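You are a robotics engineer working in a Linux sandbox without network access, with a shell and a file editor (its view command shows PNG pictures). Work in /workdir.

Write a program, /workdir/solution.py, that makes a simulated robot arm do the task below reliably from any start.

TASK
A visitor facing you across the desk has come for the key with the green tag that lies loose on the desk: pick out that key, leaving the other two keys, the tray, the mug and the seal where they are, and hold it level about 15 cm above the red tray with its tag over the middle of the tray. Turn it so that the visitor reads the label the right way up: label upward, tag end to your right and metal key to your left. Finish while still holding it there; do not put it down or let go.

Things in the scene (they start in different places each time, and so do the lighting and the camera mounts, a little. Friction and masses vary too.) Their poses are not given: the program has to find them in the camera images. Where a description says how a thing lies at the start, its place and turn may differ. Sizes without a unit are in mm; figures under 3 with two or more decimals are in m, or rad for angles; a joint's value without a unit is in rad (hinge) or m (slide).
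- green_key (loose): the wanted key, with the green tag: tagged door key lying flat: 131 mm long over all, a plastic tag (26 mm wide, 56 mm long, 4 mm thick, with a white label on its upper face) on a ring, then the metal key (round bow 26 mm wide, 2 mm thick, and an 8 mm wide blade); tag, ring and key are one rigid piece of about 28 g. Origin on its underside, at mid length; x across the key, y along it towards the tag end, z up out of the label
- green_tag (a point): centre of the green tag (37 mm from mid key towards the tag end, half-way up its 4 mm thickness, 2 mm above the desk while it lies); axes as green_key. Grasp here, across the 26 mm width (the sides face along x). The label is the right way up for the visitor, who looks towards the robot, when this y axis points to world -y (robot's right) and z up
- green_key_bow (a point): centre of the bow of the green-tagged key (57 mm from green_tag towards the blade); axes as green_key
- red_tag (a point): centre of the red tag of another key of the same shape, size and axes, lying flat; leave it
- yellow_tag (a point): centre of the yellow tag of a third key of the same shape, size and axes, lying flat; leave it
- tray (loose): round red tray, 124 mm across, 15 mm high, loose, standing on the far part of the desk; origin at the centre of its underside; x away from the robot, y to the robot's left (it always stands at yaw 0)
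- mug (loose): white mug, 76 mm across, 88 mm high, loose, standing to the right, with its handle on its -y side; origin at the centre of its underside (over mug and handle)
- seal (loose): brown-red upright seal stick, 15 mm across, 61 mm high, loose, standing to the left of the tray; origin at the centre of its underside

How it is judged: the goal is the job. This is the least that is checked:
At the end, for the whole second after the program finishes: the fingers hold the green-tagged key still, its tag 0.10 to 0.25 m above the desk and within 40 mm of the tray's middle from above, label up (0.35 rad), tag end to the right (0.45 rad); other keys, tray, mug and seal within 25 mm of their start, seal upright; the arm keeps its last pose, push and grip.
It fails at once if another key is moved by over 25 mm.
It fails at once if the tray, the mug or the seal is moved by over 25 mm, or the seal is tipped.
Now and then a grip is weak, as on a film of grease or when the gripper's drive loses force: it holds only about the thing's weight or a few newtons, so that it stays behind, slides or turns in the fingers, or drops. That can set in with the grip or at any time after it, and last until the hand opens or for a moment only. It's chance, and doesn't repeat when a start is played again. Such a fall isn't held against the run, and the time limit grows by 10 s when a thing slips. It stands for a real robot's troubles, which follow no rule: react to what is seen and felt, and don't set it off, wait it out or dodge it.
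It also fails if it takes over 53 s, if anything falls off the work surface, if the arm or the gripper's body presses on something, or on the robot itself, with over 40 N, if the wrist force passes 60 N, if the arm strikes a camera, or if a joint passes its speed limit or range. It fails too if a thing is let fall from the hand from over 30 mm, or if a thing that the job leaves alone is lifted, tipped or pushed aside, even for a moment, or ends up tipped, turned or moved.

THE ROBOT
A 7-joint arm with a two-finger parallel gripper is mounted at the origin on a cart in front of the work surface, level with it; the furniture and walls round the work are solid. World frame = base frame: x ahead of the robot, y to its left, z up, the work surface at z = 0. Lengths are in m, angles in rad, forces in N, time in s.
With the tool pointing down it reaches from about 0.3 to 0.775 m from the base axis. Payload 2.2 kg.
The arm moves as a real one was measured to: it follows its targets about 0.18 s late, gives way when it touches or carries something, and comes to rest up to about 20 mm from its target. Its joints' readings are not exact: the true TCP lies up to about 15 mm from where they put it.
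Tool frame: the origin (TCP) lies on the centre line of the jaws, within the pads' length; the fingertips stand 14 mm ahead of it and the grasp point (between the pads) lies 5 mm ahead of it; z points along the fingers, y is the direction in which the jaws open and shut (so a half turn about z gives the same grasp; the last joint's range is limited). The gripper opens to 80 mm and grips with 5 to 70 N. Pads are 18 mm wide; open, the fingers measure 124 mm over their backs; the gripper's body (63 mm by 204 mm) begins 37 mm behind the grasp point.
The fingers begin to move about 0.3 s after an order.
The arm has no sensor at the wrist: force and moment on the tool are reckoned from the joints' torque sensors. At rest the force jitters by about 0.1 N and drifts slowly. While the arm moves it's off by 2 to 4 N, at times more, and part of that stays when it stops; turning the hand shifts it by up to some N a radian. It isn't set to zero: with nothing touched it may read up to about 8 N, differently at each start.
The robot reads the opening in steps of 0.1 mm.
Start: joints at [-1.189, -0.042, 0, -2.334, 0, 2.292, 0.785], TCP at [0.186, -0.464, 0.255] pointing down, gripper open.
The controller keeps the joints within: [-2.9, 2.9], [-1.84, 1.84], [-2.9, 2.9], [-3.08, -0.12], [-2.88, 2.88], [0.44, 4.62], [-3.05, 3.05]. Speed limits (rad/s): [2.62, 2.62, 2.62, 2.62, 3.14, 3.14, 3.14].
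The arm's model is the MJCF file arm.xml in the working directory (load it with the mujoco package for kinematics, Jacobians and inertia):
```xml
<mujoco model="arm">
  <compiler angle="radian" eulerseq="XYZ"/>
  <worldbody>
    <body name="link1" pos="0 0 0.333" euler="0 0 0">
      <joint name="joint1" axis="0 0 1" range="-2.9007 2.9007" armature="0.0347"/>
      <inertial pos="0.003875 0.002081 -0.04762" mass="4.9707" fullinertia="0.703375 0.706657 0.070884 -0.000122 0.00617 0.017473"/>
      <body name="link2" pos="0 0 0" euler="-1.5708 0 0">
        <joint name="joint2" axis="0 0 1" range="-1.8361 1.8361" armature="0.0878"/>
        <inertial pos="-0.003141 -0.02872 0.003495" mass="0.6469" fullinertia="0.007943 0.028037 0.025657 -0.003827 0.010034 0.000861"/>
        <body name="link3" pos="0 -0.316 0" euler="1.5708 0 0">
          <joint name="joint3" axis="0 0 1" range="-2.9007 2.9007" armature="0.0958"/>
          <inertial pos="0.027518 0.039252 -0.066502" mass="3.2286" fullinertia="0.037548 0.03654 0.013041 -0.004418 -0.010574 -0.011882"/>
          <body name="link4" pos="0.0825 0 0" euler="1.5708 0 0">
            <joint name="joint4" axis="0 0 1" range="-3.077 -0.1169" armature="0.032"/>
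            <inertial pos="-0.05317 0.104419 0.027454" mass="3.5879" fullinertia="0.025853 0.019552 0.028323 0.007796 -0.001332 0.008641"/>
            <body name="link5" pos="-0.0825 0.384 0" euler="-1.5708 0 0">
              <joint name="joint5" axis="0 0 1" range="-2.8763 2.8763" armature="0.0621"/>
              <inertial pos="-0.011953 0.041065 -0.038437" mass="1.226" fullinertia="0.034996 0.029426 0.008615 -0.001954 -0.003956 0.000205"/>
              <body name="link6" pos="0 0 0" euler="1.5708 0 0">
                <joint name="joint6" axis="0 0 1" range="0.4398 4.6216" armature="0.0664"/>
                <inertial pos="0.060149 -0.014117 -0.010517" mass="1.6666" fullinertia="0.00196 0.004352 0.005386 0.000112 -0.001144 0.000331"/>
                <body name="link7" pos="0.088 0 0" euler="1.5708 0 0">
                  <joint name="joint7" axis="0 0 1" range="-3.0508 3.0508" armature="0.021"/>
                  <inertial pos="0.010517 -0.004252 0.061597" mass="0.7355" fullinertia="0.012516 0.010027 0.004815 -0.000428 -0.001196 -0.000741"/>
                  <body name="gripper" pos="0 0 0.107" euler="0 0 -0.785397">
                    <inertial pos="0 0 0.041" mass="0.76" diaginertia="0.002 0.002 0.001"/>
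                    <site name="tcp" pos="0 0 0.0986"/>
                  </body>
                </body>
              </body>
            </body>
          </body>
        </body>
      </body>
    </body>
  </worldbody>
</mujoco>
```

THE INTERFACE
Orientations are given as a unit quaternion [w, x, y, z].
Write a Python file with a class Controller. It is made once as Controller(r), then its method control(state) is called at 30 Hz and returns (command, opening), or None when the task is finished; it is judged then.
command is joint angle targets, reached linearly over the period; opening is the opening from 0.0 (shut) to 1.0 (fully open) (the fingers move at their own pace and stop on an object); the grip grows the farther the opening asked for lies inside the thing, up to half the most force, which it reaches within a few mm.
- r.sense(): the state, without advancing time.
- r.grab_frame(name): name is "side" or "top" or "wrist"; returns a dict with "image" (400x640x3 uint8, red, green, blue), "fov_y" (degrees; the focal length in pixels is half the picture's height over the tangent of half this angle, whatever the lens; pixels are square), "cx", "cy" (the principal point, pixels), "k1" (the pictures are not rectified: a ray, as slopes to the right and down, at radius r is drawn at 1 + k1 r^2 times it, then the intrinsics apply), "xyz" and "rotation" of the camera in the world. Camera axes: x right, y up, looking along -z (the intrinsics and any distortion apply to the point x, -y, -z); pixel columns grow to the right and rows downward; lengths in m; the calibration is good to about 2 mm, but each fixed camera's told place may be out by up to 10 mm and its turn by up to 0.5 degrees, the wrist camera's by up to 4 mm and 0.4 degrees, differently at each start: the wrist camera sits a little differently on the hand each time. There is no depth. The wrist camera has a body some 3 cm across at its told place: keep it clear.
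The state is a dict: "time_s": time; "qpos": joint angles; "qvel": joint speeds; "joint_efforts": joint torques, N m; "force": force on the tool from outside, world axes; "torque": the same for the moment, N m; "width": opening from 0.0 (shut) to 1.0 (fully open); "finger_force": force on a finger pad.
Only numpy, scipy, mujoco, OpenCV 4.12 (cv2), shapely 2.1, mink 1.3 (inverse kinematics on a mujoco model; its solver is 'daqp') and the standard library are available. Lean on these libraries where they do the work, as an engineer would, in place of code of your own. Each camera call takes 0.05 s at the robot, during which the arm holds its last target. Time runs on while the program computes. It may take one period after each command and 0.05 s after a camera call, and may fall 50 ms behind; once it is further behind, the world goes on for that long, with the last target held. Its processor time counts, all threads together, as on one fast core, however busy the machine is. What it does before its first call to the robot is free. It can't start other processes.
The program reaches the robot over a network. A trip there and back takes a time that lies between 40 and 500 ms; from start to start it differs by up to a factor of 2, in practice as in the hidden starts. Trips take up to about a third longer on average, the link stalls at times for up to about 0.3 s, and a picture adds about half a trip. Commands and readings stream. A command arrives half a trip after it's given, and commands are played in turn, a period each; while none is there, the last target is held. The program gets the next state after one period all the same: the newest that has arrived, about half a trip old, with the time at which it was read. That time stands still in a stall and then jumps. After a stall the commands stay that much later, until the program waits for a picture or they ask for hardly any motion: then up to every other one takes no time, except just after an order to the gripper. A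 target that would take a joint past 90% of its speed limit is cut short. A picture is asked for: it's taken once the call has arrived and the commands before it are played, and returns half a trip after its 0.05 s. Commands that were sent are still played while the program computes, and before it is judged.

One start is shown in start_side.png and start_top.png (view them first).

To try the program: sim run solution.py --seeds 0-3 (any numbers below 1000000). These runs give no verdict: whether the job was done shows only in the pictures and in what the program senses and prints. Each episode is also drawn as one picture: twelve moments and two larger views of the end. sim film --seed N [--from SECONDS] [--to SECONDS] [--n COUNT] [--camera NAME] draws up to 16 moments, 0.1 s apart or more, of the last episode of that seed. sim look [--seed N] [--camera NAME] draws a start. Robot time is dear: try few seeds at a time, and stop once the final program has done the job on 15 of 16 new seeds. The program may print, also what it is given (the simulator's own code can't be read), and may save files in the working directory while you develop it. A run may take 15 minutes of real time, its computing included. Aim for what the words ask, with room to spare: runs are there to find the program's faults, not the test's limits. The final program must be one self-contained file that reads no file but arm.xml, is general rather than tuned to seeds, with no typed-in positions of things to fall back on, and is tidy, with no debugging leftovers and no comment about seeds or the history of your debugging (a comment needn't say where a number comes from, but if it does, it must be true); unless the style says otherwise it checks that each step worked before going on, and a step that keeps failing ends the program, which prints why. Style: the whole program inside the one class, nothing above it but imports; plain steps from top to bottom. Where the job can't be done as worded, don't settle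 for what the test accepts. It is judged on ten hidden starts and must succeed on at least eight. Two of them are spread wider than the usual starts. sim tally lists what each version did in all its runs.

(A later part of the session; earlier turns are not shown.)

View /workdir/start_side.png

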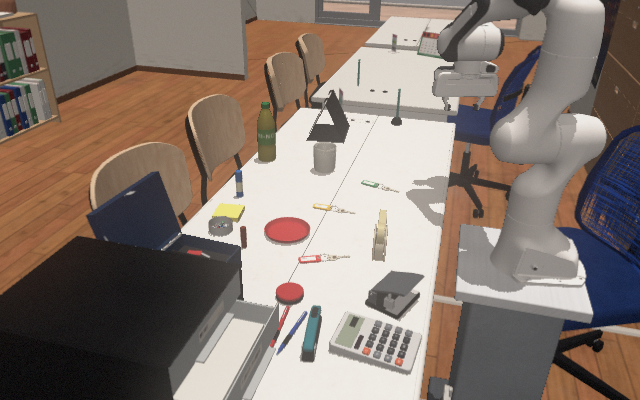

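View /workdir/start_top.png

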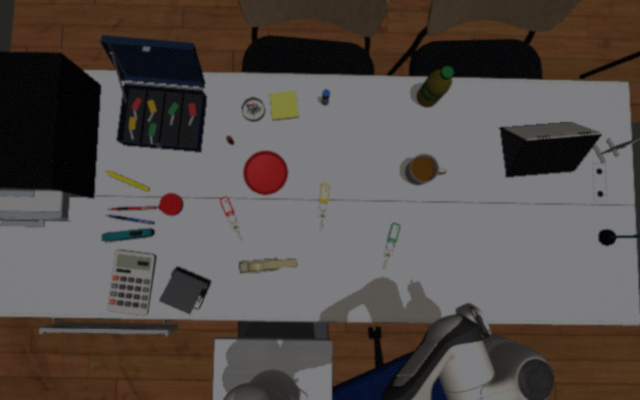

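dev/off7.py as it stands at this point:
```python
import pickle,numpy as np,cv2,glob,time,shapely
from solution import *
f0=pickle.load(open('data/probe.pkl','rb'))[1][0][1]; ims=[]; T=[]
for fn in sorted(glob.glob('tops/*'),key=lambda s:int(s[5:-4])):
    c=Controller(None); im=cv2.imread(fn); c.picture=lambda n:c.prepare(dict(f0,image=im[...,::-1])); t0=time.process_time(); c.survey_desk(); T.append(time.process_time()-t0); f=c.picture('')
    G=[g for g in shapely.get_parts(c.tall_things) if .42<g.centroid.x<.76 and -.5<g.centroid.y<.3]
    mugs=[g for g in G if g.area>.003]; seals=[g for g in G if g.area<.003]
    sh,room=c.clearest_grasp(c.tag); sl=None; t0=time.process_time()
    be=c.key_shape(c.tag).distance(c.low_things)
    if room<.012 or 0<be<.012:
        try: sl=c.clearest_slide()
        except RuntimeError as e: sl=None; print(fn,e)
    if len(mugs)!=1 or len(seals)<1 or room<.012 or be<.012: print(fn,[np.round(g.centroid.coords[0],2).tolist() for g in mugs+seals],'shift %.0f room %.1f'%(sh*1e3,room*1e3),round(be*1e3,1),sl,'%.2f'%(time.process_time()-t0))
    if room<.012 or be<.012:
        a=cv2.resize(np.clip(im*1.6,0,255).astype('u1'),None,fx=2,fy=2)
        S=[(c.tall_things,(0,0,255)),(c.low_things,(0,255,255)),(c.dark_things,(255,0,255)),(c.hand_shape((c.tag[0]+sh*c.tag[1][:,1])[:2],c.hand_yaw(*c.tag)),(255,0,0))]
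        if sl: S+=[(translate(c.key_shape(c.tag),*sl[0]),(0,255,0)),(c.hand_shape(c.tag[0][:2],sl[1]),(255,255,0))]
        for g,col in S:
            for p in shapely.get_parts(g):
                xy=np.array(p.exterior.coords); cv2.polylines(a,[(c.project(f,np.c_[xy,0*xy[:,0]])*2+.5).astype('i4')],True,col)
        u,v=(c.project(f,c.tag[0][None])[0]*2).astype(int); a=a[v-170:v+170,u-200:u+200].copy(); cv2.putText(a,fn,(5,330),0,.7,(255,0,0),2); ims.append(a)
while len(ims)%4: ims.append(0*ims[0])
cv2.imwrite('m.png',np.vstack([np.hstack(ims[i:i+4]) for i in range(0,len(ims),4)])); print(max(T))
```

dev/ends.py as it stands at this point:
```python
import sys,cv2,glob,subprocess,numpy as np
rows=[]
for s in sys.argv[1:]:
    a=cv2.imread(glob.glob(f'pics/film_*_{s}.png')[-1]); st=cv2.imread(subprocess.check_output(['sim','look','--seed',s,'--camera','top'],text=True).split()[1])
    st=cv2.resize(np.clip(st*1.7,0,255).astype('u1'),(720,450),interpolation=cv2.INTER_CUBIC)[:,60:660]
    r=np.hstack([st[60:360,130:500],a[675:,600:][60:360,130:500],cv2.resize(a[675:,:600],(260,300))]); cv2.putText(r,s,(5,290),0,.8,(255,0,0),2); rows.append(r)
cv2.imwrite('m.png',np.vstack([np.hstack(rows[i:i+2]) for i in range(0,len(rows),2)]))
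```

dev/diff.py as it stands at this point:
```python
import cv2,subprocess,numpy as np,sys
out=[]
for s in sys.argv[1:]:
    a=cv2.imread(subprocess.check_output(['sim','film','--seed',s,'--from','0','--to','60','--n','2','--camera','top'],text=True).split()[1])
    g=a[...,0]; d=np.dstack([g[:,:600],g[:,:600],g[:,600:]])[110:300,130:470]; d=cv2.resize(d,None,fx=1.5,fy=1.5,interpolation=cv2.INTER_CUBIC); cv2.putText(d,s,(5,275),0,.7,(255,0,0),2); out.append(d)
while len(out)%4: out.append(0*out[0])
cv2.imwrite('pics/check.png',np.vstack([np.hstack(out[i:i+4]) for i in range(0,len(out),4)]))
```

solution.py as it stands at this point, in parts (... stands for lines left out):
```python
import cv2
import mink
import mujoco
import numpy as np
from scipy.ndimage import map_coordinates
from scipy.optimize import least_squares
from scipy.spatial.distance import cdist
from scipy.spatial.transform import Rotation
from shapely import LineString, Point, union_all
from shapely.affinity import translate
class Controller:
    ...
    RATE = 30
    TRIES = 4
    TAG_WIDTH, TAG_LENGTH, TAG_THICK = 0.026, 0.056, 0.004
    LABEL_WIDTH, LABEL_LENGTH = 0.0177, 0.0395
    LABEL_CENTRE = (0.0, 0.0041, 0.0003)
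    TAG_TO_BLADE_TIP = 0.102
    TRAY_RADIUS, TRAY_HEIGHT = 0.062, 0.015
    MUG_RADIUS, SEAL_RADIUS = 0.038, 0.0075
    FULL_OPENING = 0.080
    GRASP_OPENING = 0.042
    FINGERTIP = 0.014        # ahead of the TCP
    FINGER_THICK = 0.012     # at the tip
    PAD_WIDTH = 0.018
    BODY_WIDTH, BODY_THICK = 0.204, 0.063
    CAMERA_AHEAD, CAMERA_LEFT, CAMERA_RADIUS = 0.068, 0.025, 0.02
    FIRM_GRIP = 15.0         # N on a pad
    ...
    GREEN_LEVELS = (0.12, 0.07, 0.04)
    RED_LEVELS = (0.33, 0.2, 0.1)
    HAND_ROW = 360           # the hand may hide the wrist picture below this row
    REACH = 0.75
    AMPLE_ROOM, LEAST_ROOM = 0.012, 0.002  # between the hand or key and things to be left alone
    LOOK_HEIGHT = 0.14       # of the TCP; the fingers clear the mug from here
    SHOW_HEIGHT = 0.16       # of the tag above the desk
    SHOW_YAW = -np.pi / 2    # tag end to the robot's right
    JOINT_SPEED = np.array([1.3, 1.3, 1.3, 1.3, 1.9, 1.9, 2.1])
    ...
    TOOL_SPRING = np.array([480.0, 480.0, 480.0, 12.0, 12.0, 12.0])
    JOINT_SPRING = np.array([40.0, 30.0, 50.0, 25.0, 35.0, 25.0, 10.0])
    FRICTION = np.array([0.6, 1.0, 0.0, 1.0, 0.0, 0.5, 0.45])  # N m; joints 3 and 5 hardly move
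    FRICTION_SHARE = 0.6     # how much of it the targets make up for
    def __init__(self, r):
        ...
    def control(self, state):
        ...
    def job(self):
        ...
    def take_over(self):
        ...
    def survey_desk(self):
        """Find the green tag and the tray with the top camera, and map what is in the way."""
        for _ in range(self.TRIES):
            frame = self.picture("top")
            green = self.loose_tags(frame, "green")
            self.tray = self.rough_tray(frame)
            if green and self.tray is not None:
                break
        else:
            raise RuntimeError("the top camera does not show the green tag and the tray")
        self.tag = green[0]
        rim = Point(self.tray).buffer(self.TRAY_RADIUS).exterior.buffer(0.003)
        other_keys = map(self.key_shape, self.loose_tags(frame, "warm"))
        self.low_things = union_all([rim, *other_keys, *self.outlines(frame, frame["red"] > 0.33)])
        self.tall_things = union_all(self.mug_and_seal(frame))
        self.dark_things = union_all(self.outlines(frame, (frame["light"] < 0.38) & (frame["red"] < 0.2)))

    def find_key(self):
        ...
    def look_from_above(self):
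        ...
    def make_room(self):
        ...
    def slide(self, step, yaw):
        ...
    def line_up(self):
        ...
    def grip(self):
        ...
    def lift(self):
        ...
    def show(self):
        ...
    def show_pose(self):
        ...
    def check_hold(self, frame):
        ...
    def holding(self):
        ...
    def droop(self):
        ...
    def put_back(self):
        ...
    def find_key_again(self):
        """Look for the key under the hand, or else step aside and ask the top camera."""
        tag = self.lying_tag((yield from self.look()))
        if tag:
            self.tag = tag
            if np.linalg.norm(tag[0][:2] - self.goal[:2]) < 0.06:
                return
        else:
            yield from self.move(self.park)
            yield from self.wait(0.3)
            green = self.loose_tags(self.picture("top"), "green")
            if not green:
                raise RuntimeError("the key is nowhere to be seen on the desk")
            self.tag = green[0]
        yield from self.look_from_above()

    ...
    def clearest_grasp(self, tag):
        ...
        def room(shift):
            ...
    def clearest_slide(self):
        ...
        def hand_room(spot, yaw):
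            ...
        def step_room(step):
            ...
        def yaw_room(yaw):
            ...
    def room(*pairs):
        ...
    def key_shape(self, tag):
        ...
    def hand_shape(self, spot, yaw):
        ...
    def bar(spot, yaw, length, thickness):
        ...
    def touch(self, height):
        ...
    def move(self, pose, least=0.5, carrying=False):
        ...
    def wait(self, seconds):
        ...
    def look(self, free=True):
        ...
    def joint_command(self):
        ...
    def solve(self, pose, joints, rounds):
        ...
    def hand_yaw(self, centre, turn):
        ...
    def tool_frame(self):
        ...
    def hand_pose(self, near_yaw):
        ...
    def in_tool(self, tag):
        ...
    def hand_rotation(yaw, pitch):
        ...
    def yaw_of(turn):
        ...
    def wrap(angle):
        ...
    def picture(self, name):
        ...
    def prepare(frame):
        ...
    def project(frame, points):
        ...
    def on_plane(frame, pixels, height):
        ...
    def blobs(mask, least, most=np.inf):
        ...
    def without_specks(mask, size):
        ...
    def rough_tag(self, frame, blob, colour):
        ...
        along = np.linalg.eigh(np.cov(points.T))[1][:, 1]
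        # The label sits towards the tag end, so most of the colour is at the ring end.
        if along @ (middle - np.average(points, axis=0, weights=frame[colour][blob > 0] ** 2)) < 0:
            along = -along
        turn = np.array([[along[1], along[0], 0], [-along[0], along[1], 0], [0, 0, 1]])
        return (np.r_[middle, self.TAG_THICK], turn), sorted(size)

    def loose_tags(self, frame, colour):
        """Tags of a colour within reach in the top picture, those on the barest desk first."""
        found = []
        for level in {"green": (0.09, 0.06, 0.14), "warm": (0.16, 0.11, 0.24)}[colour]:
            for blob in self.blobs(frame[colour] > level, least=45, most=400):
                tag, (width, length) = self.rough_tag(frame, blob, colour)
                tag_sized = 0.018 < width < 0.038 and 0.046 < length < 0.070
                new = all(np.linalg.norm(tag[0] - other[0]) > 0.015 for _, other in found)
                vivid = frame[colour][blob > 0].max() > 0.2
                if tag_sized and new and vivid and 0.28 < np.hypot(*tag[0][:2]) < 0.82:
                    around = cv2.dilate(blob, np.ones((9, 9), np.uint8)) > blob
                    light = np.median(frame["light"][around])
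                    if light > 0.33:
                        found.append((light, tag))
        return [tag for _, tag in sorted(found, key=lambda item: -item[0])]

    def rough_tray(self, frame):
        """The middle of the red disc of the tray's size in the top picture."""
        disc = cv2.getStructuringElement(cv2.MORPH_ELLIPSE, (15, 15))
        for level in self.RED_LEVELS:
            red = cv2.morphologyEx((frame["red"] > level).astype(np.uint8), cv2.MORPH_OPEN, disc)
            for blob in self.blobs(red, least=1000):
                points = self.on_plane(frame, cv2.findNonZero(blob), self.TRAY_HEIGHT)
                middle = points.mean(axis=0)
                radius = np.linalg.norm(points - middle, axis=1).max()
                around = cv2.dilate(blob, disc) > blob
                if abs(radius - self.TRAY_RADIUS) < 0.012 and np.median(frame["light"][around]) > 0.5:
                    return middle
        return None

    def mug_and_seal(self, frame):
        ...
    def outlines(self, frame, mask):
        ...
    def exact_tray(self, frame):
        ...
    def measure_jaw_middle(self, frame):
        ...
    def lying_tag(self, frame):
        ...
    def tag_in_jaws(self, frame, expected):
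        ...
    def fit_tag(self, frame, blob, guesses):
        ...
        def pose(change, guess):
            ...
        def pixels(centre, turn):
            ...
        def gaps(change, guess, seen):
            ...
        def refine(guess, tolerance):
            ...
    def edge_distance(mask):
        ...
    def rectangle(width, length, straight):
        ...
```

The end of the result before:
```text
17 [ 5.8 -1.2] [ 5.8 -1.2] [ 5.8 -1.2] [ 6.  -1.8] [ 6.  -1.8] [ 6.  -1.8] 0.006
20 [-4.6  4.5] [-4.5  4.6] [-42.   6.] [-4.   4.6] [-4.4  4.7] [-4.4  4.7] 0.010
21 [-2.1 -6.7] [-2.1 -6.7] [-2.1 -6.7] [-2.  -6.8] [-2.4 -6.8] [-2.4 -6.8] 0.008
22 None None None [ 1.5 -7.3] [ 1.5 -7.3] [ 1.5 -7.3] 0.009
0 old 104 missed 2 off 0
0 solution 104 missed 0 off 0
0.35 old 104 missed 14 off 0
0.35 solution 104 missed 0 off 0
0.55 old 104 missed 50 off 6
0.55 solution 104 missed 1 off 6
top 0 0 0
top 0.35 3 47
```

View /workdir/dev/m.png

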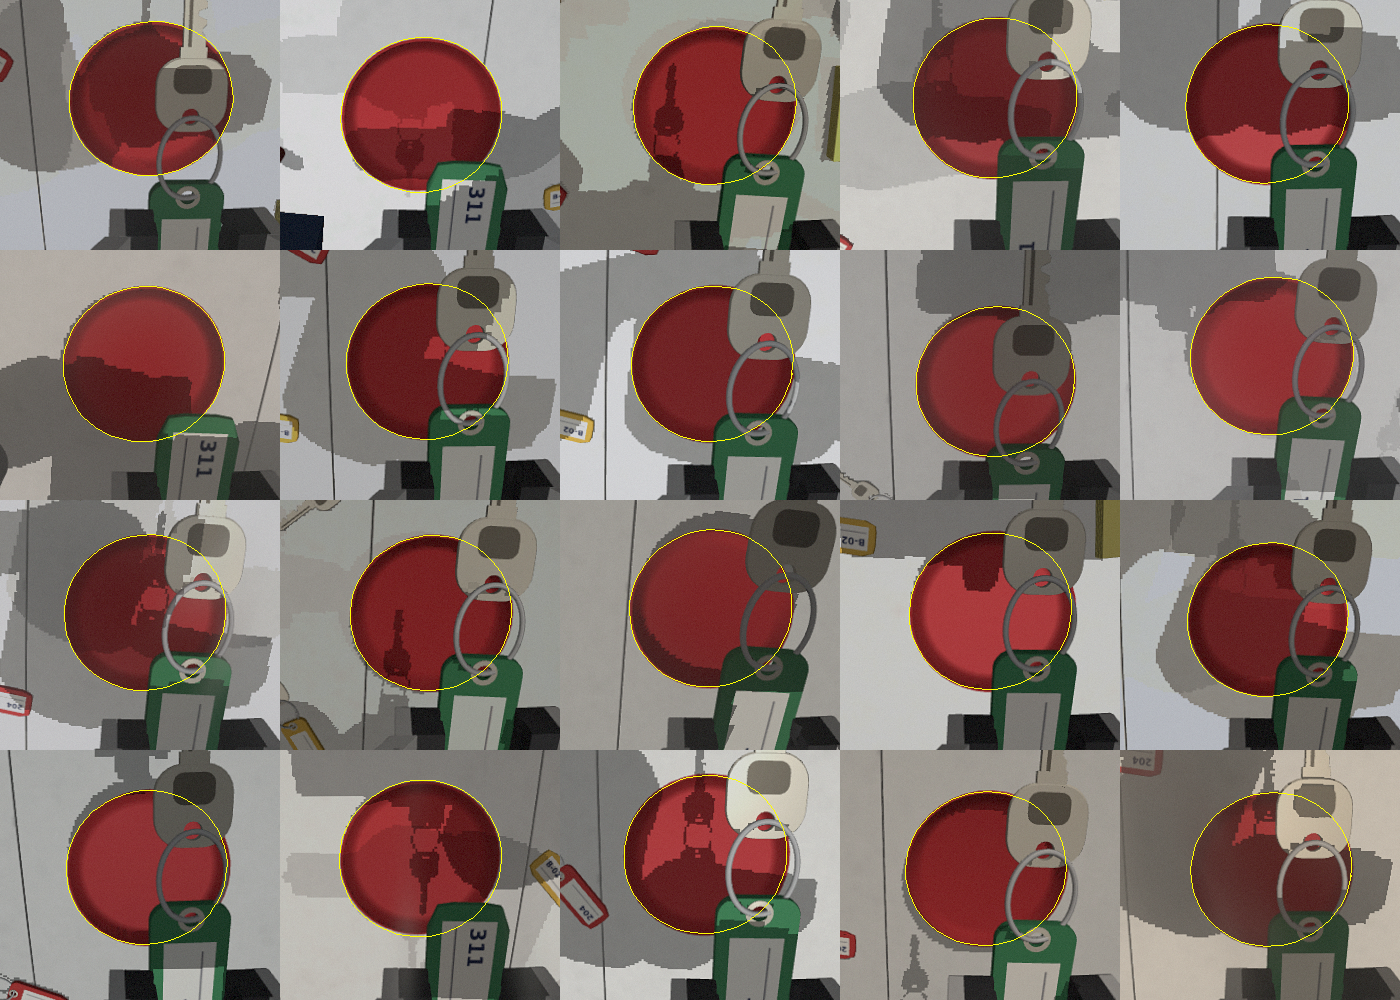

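```bash
cd /workdir; python - <<'E'
s=open('solution.py').read()
i=s.index("    def loose_tags"); j=s.index("    def rough_tray")
s=s[:i]+'''    def loose_tags(self, frame, colour):
        """Labelled tags of a colour within reach in the top picture, those on the barest desk first."""
        found = []
        for level in {"green": (0.09, 0.06, 0.14, 0.04, 0.025), "warm": (0.16, 0.11, 0.24, 0.07)}[colour]:
            for blob in self.blobs(frame[colour] > level, least=45, most=400):
                tag, (width, length) = self.rough_tag(frame, blob, colour)
                tag_sized = 0.018 < width < 0.038 and 0.046 < length < 0.070
                new = all(np.linalg.norm(tag[0] - other[0]) > 0.015 for _, other in found)
                if tag_sized and new and 0.28 < np.hypot(*tag[0][:2]) < 0.82:
                    around = np.median(frame["light"][cv2.dilate(blob, np.ones((9, 9), np.uint8)) > blob])
                    column, row = self.project(frame, tag[0][None])[0].round().astype(int)
                    middle = np.s_[row - 1:row + 2, column - 1:column + 2]
                    pale = frame[colour][middle].min() < 0.5 * frame[colour][blob > 0].max()
                    if around > 0.33 and pale and frame["light"][middle].max() > 0.8 * around:
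                        found.append((around, tag))
        return [tag for _, tag in sorted(found, key=lambda item: -item[0])]

'''+s[j:]
s=s.replace('"the key is nowhere to be seen on the desk"','"the key is not to be seen lying label up on the desk"')
open('solution.py','w').write(s)
E
cd dev; export PYTHONPATH=..:$PYTHONPATH; cat > off11.py <<'E'
exec(open('off10.py').read().split('for a in')[0])
f0=pickle.load(open('data/probe.pkl','rb'))[1][0][1]; c=solution.Controller(None); o=old.Controller(None)
for a in(0,.35,.5):
    m=k=w=0; ex=[]
    for fn in glob.glob('tops/*'):
        im=cv2.imread(fn)[...,::-1]; f=c.prepare(dict(f0,image=im)); g=c.prepare(dict(f0,image=haze(im,a,320,180))); t=c.rough_tray(g); G=c.loose_tags(g,'green'); W=c.loose_tags(g,'warm')
        m+=t is None or np.abs(t-o.rough_tray(f)).max()>.006; k+=not G or np.abs(G[0][0]-o.loose_tags(f,'green')[0][0]).max()>.008
        w+=sum(not any(np.abs(x[0]-y[0]).max()<.008 and x[1][:,1]@y[1][:,1]>.99 for x in W) for y in o.loose_tags(f,'warm')[:2])
        if len(G)>1 or len(W)>2: ex.append((fn,[x[0][:2].round(2).tolist() for x in G[1:]+W[2:]]))
    print('top',a,'tray',m,'green',k,'warm',w,len(ex),ex[:6])
E
python off11.py; python off7.py | wc -l
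```

```text
top 0 tray 0 green 0 warm 0 11 [('tops/46.png', [[0.56, 0.15]]), ('tops/134.png', [[0.48, 0.08]]), ('tops/142.png', [[0.21, 0.46]]), ('tops/99.png', [[0.5, 0.57]]), ('tops/60.png', [[0.46, -0.07], [0.42, 0.08], [0.52, -0.03]]), ('tops/118.png', [[0.5, 0.05]])]
top 0.35 tray 2 green 1 warm 5 1 [('tops/135.png', [[0.32, 0.71], [0.49, -0.26]])]
top 0.5 tray 0 green 1 warm 12 3 [('tops/135.png', [[0.34, 0.68], [0.49, -0.26]]), ('tops/116.png', [[0.22, 0.46]]), ('tops/133.png', [[0.26, 0.43]])]
20
```

```bash
cd /workdir; python - <<'E'
s=open('solution.py').read()
s=s.replace('(0.16, 0.11, 0.24, 0.07)','(0.16, 0.11, 0.24)')
s=s.replace('''        other_keys = map(self.key_shape, self.loose_tags(frame, "warm"))
''','''        # The green key's own bow can pass for a warm-coloured tag.
        other_keys = [self.key_shape(tag) for tag in self.loose_tags(frame, "warm")
                      if not self.key_shape(self.tag).contains(Point(tag[0][:2]))]
''')
s=s.replace('''                if tag_sized and new and 0.28 < np.hypot(*tag[0][:2]) < 0.82:''','''                if tag_sized and new and 0.28 < np.hypot(*tag[0][:2]) < self.REACH + 0.02:''')
s=s.replace('''        return [tag for _, tag in sorted(found, key=lambda item: -item[0])]

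    def rough_tray''','''        return [tag for _, tag in sorted(found, key=lambda item: -item[0])]

    def rough_tray''')
s=s.replace("found.append((around, tag))","found.append((around * frame[colour][blob > 0].max(), tag))").replace("those on the barest desk first","the clearest first")
open('solution.py','w').write(s)
E
cd dev; export PYTHONPATH=..:$PYTHONPATH; python off11.py; python off7.py | cut -c1-110
```

```text
top 0 tray 0 green 0 warm 0 0 []
top 0.35 tray 2 green 0 warm 6 1 [('tops/135.png', [[0.28, 0.64]])]
top 0.5 tray 0 green 0 warm 19 1 [('tops/135.png', [[0.34, 0.68]])]
tops/4.png [[0.63, -0.39], [0.57, 0.28]] shift -14 room 7.8 4.4 (array([0.025     , 0.04330127]), np.float64(2
tops/10.png [[0.61, -0.41], [0.67, 0.17]] shift 10 room 10.7 28.8 (array([0.03, 0.  ]), np.float64(2.832073369
tops/51.png [[0.55, -0.41], [0.69, 0.18]] shift -14 room 5.8 87.1 (array([0.0212132, 0.0212132]), np.float64(2
tops/58.png [[0.62, -0.4], [0.65, 0.17]] shift -14 room 6.4 8.2 (array([1.8369702e-18, 3.0000000e-02]), np.flo
tops/64.png [[0.57, -0.4], [0.64, 0.11]] shift -14 room 7.3 23.6 (array([0.0212132, 0.0212132]), np.float64(3.
tops/78.png [[0.59, -0.47], [0.68, 0.1]] shift 0 room 10.2 29.8 (array([-0.02897777, -0.00776457]), np.float64
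tops/80.png [[0.57, -0.41], [0.6, 0.16]] shift -14 room -35.6 192.9 (array([-0.03535534,  0.03535534]), np.flo
tops/109.png [[0.54, -0.46], [0.62, 0.13]] shift 0 room -0.2 36.2 (array([-0.02897777, -0.00776457]), np.float
tops/110.png [[0.56, -0.41], [0.6, 0.28]] shift -14 room -32.9 39.4 (array([-0.01294095, -0.04829629]), np.flo
tops/119.png [[0.54, -0.38], [0.58, 0.13]] shift -14 room -22.7 68.1 (array([ 0.06363961, -0.06363961]), np.fl
tops/120.png [[0.61, -0.38], [0.63, 0.16]] shift 0 room 11.7 28.6 (array([0.015     , 0.02598076]), np.float64
tops/122.png [[0.58, -0.37], [0.65, 0.15]] shift 10 room 2.2 48.9 (array([ 0.00776457, -0.02897777]), np.float
tops/126.png [[0.59, -0.37], [0.63, 0.19]] shift 10 room -147.4 95.7 (array([0.04949747, 0.04949747]), np.floa
tops/1009.png [[0.64, -0.41], [0.68, 0.15]] shift -14 room 0.5 9.5 (array([0.02598076, 0.015     ]), np.float6
0.09531062499999998
```

```bash
cd /workdir; sed -i 's/self.REACH + 0.02/self.REACH + 0.05/' solution.py; (cd dev; PYTHONPATH=..:$PYTHONPATH python off11.py); sim run solution.py --seeds 2000 | grep -v "drawn\|printed"; sim run solution.py --seeds 3000-3007 | grep -v "drawn\|printed"; sim tally | tail -1
```

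```text
top 0 tray 0 green 0 warm 0 0 []
top 0.35 tray 2 green 0 warm 6 1 [('tops/135.png', [[0.28, 0.64], [0.32, 0.71]])]
top 0.5 tray 0 green 0 warm 19 1 [('tops/135.png', [[0.32, 0.71], [0.34, 0.68]])]
seed 2000: ran (15.98 s, 0.45 s of it while the program computed)
  peaks (forces smoothed over 0.04 s; joint_speed as a share of its limit): {'wrist_N': 5.75, 'joint_speed': 0.65}
    Done: holding the green-tagged key over the tray.
1 run
seed 3000: ran (27.52 s, 0.46 s of it while the program computed)
  peaks (forces smoothed over 0.04 s; joint_speed as a share of its limit): {'wrist_N': 5.4, 'joint_speed': 0.64}
    Done: holding the green-tagged key over the tray.
seed 3001: ran (16.99 s, 0.49 s of it while the program computed)
  peaks (forces smoothed over 0.04 s; joint_speed as a share of its limit): {'wrist_N': 6.03, 'joint_speed': 0.64}
    Done: holding the green-tagged key over the tray.
seed 3002: ran (17.07 s, 0.44 s of it while the program computed)
  peaks (forces smoothed over 0.04 s; joint_speed as a share of its limit): {'wrist_N': 9.22, 'joint_speed': 0.62}
    Done: holding the green-tagged key over the tray.
seed 3003: ran (18.89 s, 0.45 s of it while the program computed)
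  peaks (forces smoothed over 0.04 s; joint_speed as a share of its limit): {'wrist_N': 5.22, 'joint_speed': 0.63}
    Done: holding the green-tagged key over the tray.
seed 3004: ran (17.22 s, 0.42 s of it while the program computed)
  peaks (forces smoothed over 0.04 s; joint_speed as a share of its limit): {'wrist_N': 7.57, 'joint_speed': 0.64}
    Done: holding the green-tagged key over the tray.
seed 3005: ran (23.99 s, 0.53 s of it while the program computed)
  peaks (forces smoothed over 0.04 s; joint_speed as a share of its limit): {'wrist_N': 4.46, 'joint_speed': 0.64}
    Done: holding the green-tagged key over the tray.
seed 3006: ran (15.75 s, 0.35 s of it while the program computed)
  peaks (forces smoothed over 0.04 s; joint_speed as a share of its limit): {'wrist_N': 5.64, 'joint_speed': 0.65}
    Done: holding the green-tagged key over the tray.
seed 3007: ran (15.64 s, 0.33 s of it while the program computed)
  peaks (forces smoothed over 0.04 s; joint_speed as a share of its limit): {'wrist_N': 7.4, 'joint_speed': 0.61}
    Done: holding the green-tagged key over the tray.
8 run
version 14, solution.py as it stands: 9 runs, on seeds 2000,3000-3007; peak wrist force 9 N, highest fall 0 mm, largest shift of a thing to be left alone 0 mm
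```

```bash
cd /workdir; sim run solution.py --seeds 3008-3015 | grep -v "drawn\|printed"; sim tally | tail -4; python - <<'E'
import cv2,glob,numpy as np
o=[]
for s in range(3000,3016):
    a=cv2.imread(glob.glob(f'pics/film_*_{s}.png')[-1]); r=np.hstack([cv2.resize(a[675:,:600],(267,200)),a[450:650,950:1150]]); cv2.putText(r,str(s),(5,190),0,.7,(255,0,0),2); o.append(r)
cv2.imwrite('pics/check.png',np.vstack([np.hstack(o[i:i+4]) for i in range(0,16,4)]))
E
rm -rf __pycache__; python -m pyflakes solution.py 2>&1 | head -3; grep -ci "seed\|debug" solution.py
```

View /workdir/pics/check.png

```text
seed 3008: ran (16.67 s, 0.38 s of it while the program computed)
  peaks (forces smoothed over 0.04 s; joint_speed as a share of its limit): {'wrist_N': 11.47, 'joint_speed': 0.6}
    Done: holding the green-tagged key over the tray.
seed 3009: ran (27.47 s, 0.5 s of it while the program computed)
  peaks (forces smoothed over 0.04 s; joint_speed as a share of its limit): {'wrist_N': 11.96, 'joint_speed': 0.56}
    Done: holding the green-tagged key over the tray.
seed 3010: ran (16.87 s, 0.34 s of it while the program computed)
  peaks (forces smoothed over 0.04 s; joint_speed as a share of its limit): {'wrist_N': 6.52, 'joint_speed': 0.62}
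    Done: holding the green-tagged key over the tray.
seed 3011: ran (41.41 s, 0.53 s of it while the program computed)
  peaks (forces smoothed over 0.04 s; joint_speed as a share of its limit): {'wrist_N': 10.18, 'joint_speed': 0.64}
    At 12.1 s: the key is not in the fingers.
    At 23.6 s: the key is not in the fingers.
    Done: holding the green-tagged key over the tray.
seed 3012: ran (15.24 s, 0.33 s of it while the program computed)
  peaks (forces smoothed over 0.04 s; joint_speed as a share of its limit): {'wrist_N': 6.45, 'joint_speed': 0.64}
    Done: holding the green-tagged key over the tray.
seed 3013: ran (15.49 s, 0.35 s of it while the program computed)
  peaks (forces smoothed over 0.04 s; joint_speed as a share of its limit): {'wrist_N': 6.07, 'joint_speed': 0.5}
    Done: holding the green-tagged key over the tray.
seed 3014: ran (17.33 s, 0.35 s of it while the program computed)
  peaks (forces smoothed over 0.04 s; joint_speed as a share of its limit): {'wrist_N': 5.43, 'joint_speed': 0.66}
    Done: holding the green-tagged key over the tray.
seed 3015: ran (15.97 s, 0.37 s of it while the program computed)
  peaks (forces smoothed over 0.04 s; joint_speed as a share of its limit): {'wrist_N': 16.47, 'joint_speed': 0.62}
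    Done: holding the green-tagged key over the tray.
8 run
version 11, solution.py: 16 runs, on seeds 1000-1015; peak wrist force 17 N, highest fall 0 mm, largest shift of a thing to be left alone 7 mm
version 12, solution.py: 10 runs, on seeds 4,1009,2000-2007; peak wrist force 16 N, highest fall 0 mm, largest shift of a thing to be left alone 0 mm
version 13, dev.py: 1 runs, on seeds 2000; peak wrist force 6 N, highest fall 0 mm, largest shift of a thing to be left alone 0 mm
version 14, solution.py as it stands: 17 runs, on seeds 2000,3000-3015; peak wrist force 16 N, highest fall 0 mm, largest shift of a thing to be left alone 0 mm
0
```

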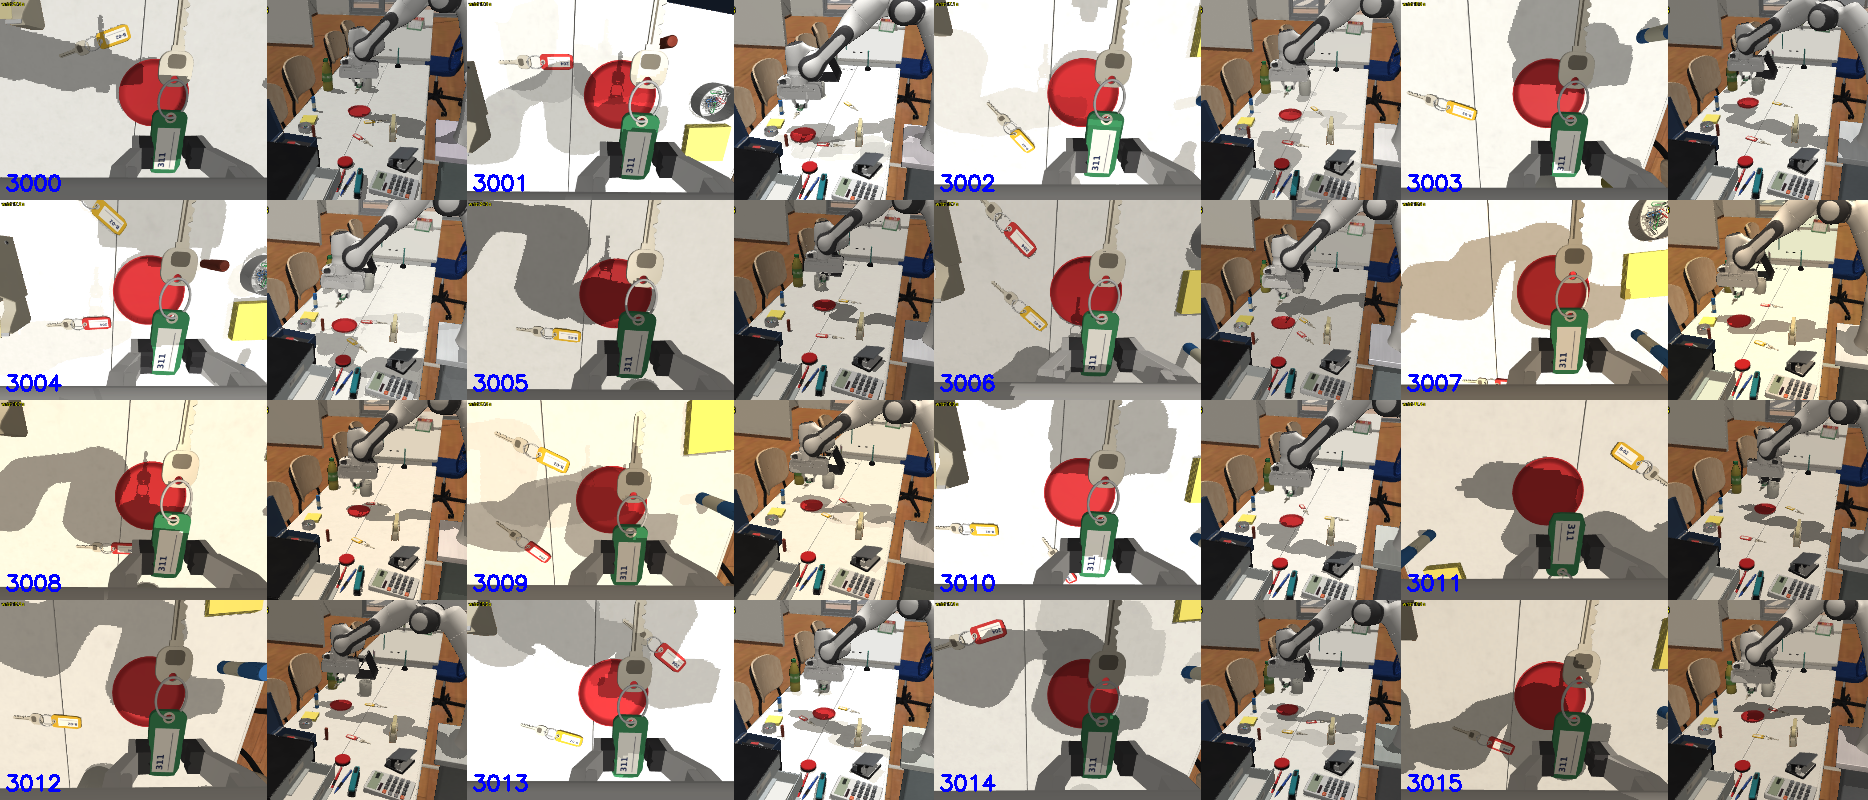

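```bash
cd /workdir; a=$(sim film --seed 3011 --from 10.2 --to 12 --n 8 --camera wrist | awk '{print $2}'); b=$(sim film --seed 3011 --from 21.7 --to 23.5 --n 8 --camera wrist| awk '{print $2}'); python -c "
import cv2,numpy as np
cv2.imwrite('pics/check.png',np.vstack([cv2.imread('$a'),cv2.imread('$b')]))"
```

View /workdir/pics/check.png

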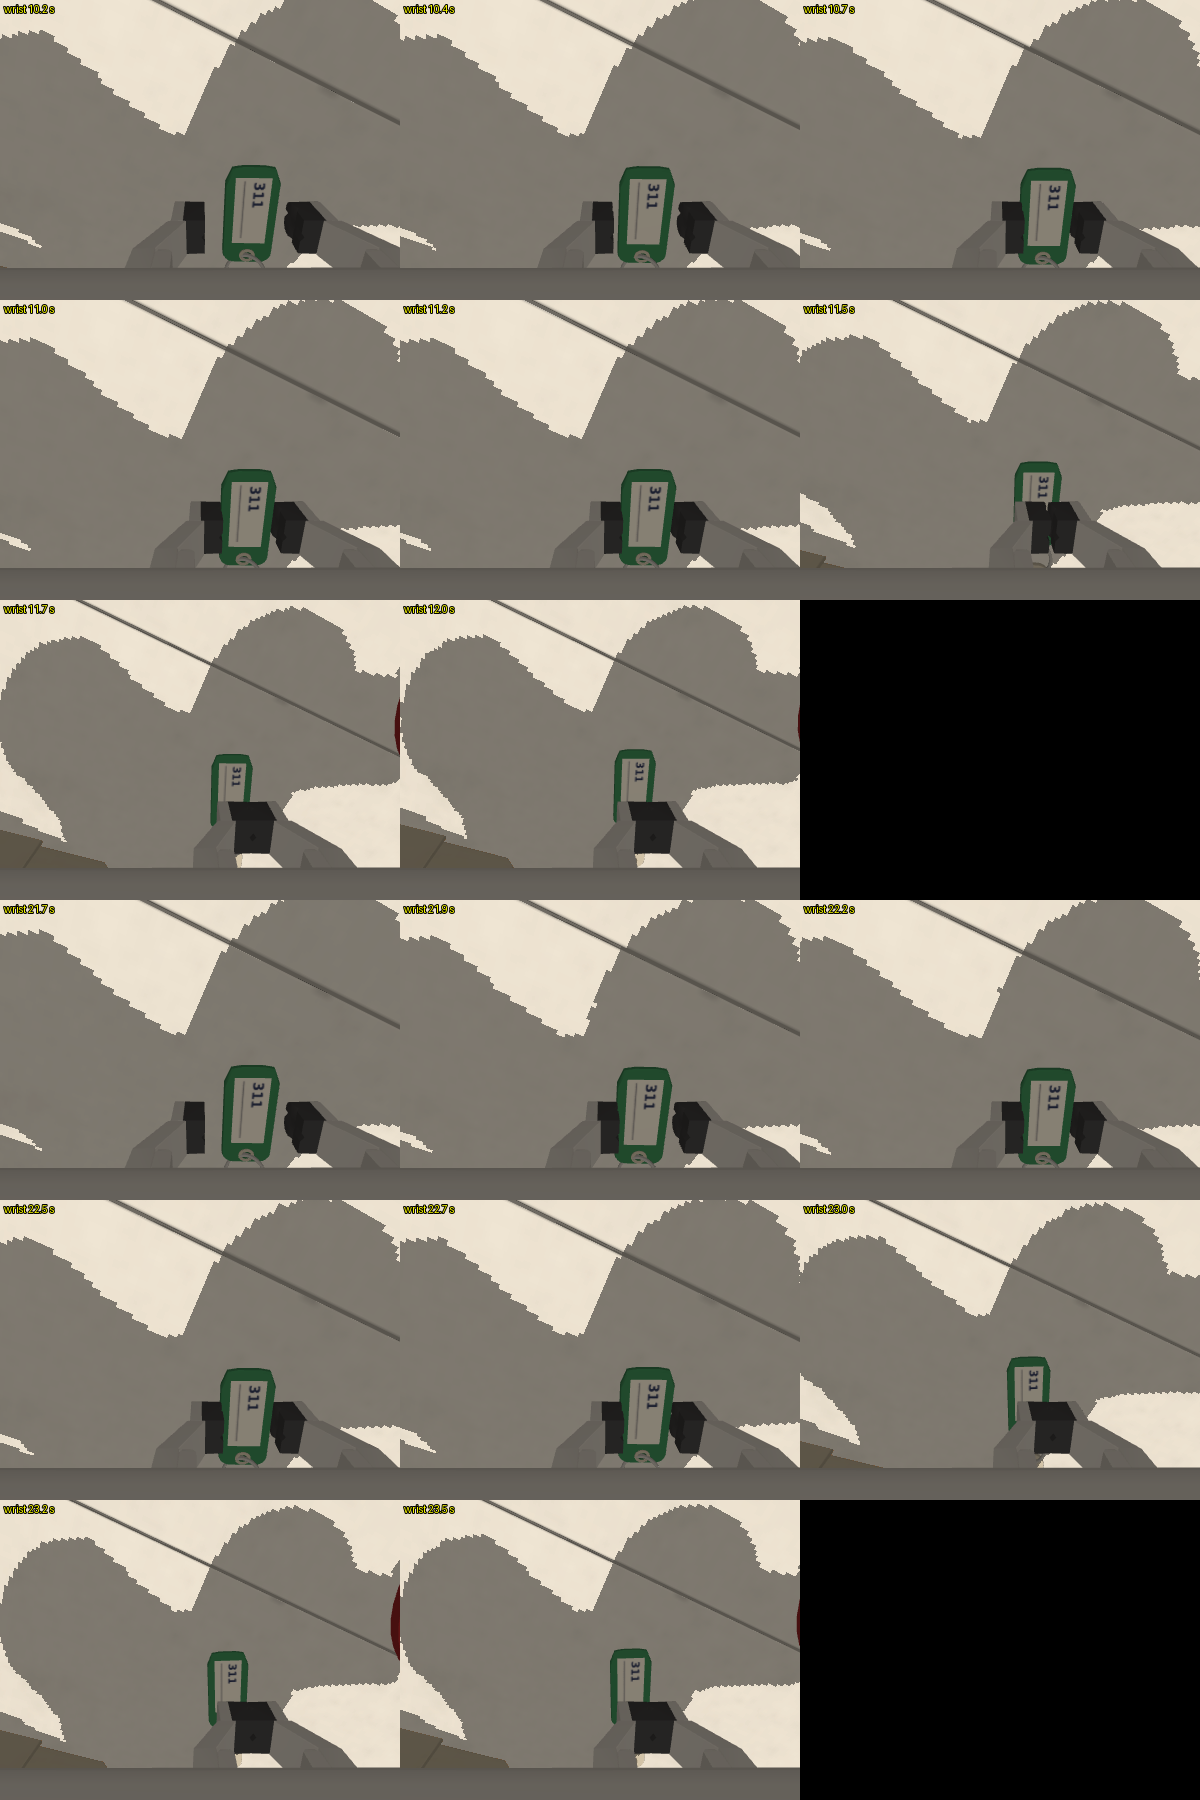

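```bash
cd /workdir; sim run solution.py --seeds 3011 | grep -v drawn; sim tally | tail -1; rm -rf __pycache__; ls
```

```text
seed 3011: ran (18.67 s, 0.45 s of it while the program computed)
  peaks (forces smoothed over 0.04 s; joint_speed as a share of its limit): {'wrist_N': 8.51, 'joint_speed': 0.64}
  printed:
    Done: holding the green-tagged key over the tray.
1 run
version 14, solution.py as it stands: 18 runs, on seeds 2000,3000-3015; peak wrist force 16 N, highest fall 0 mm, largest shift of a thing to be left alone 0 mm
arm.xml
dev
pics
solution.py
start_side.png
start_top.png
```

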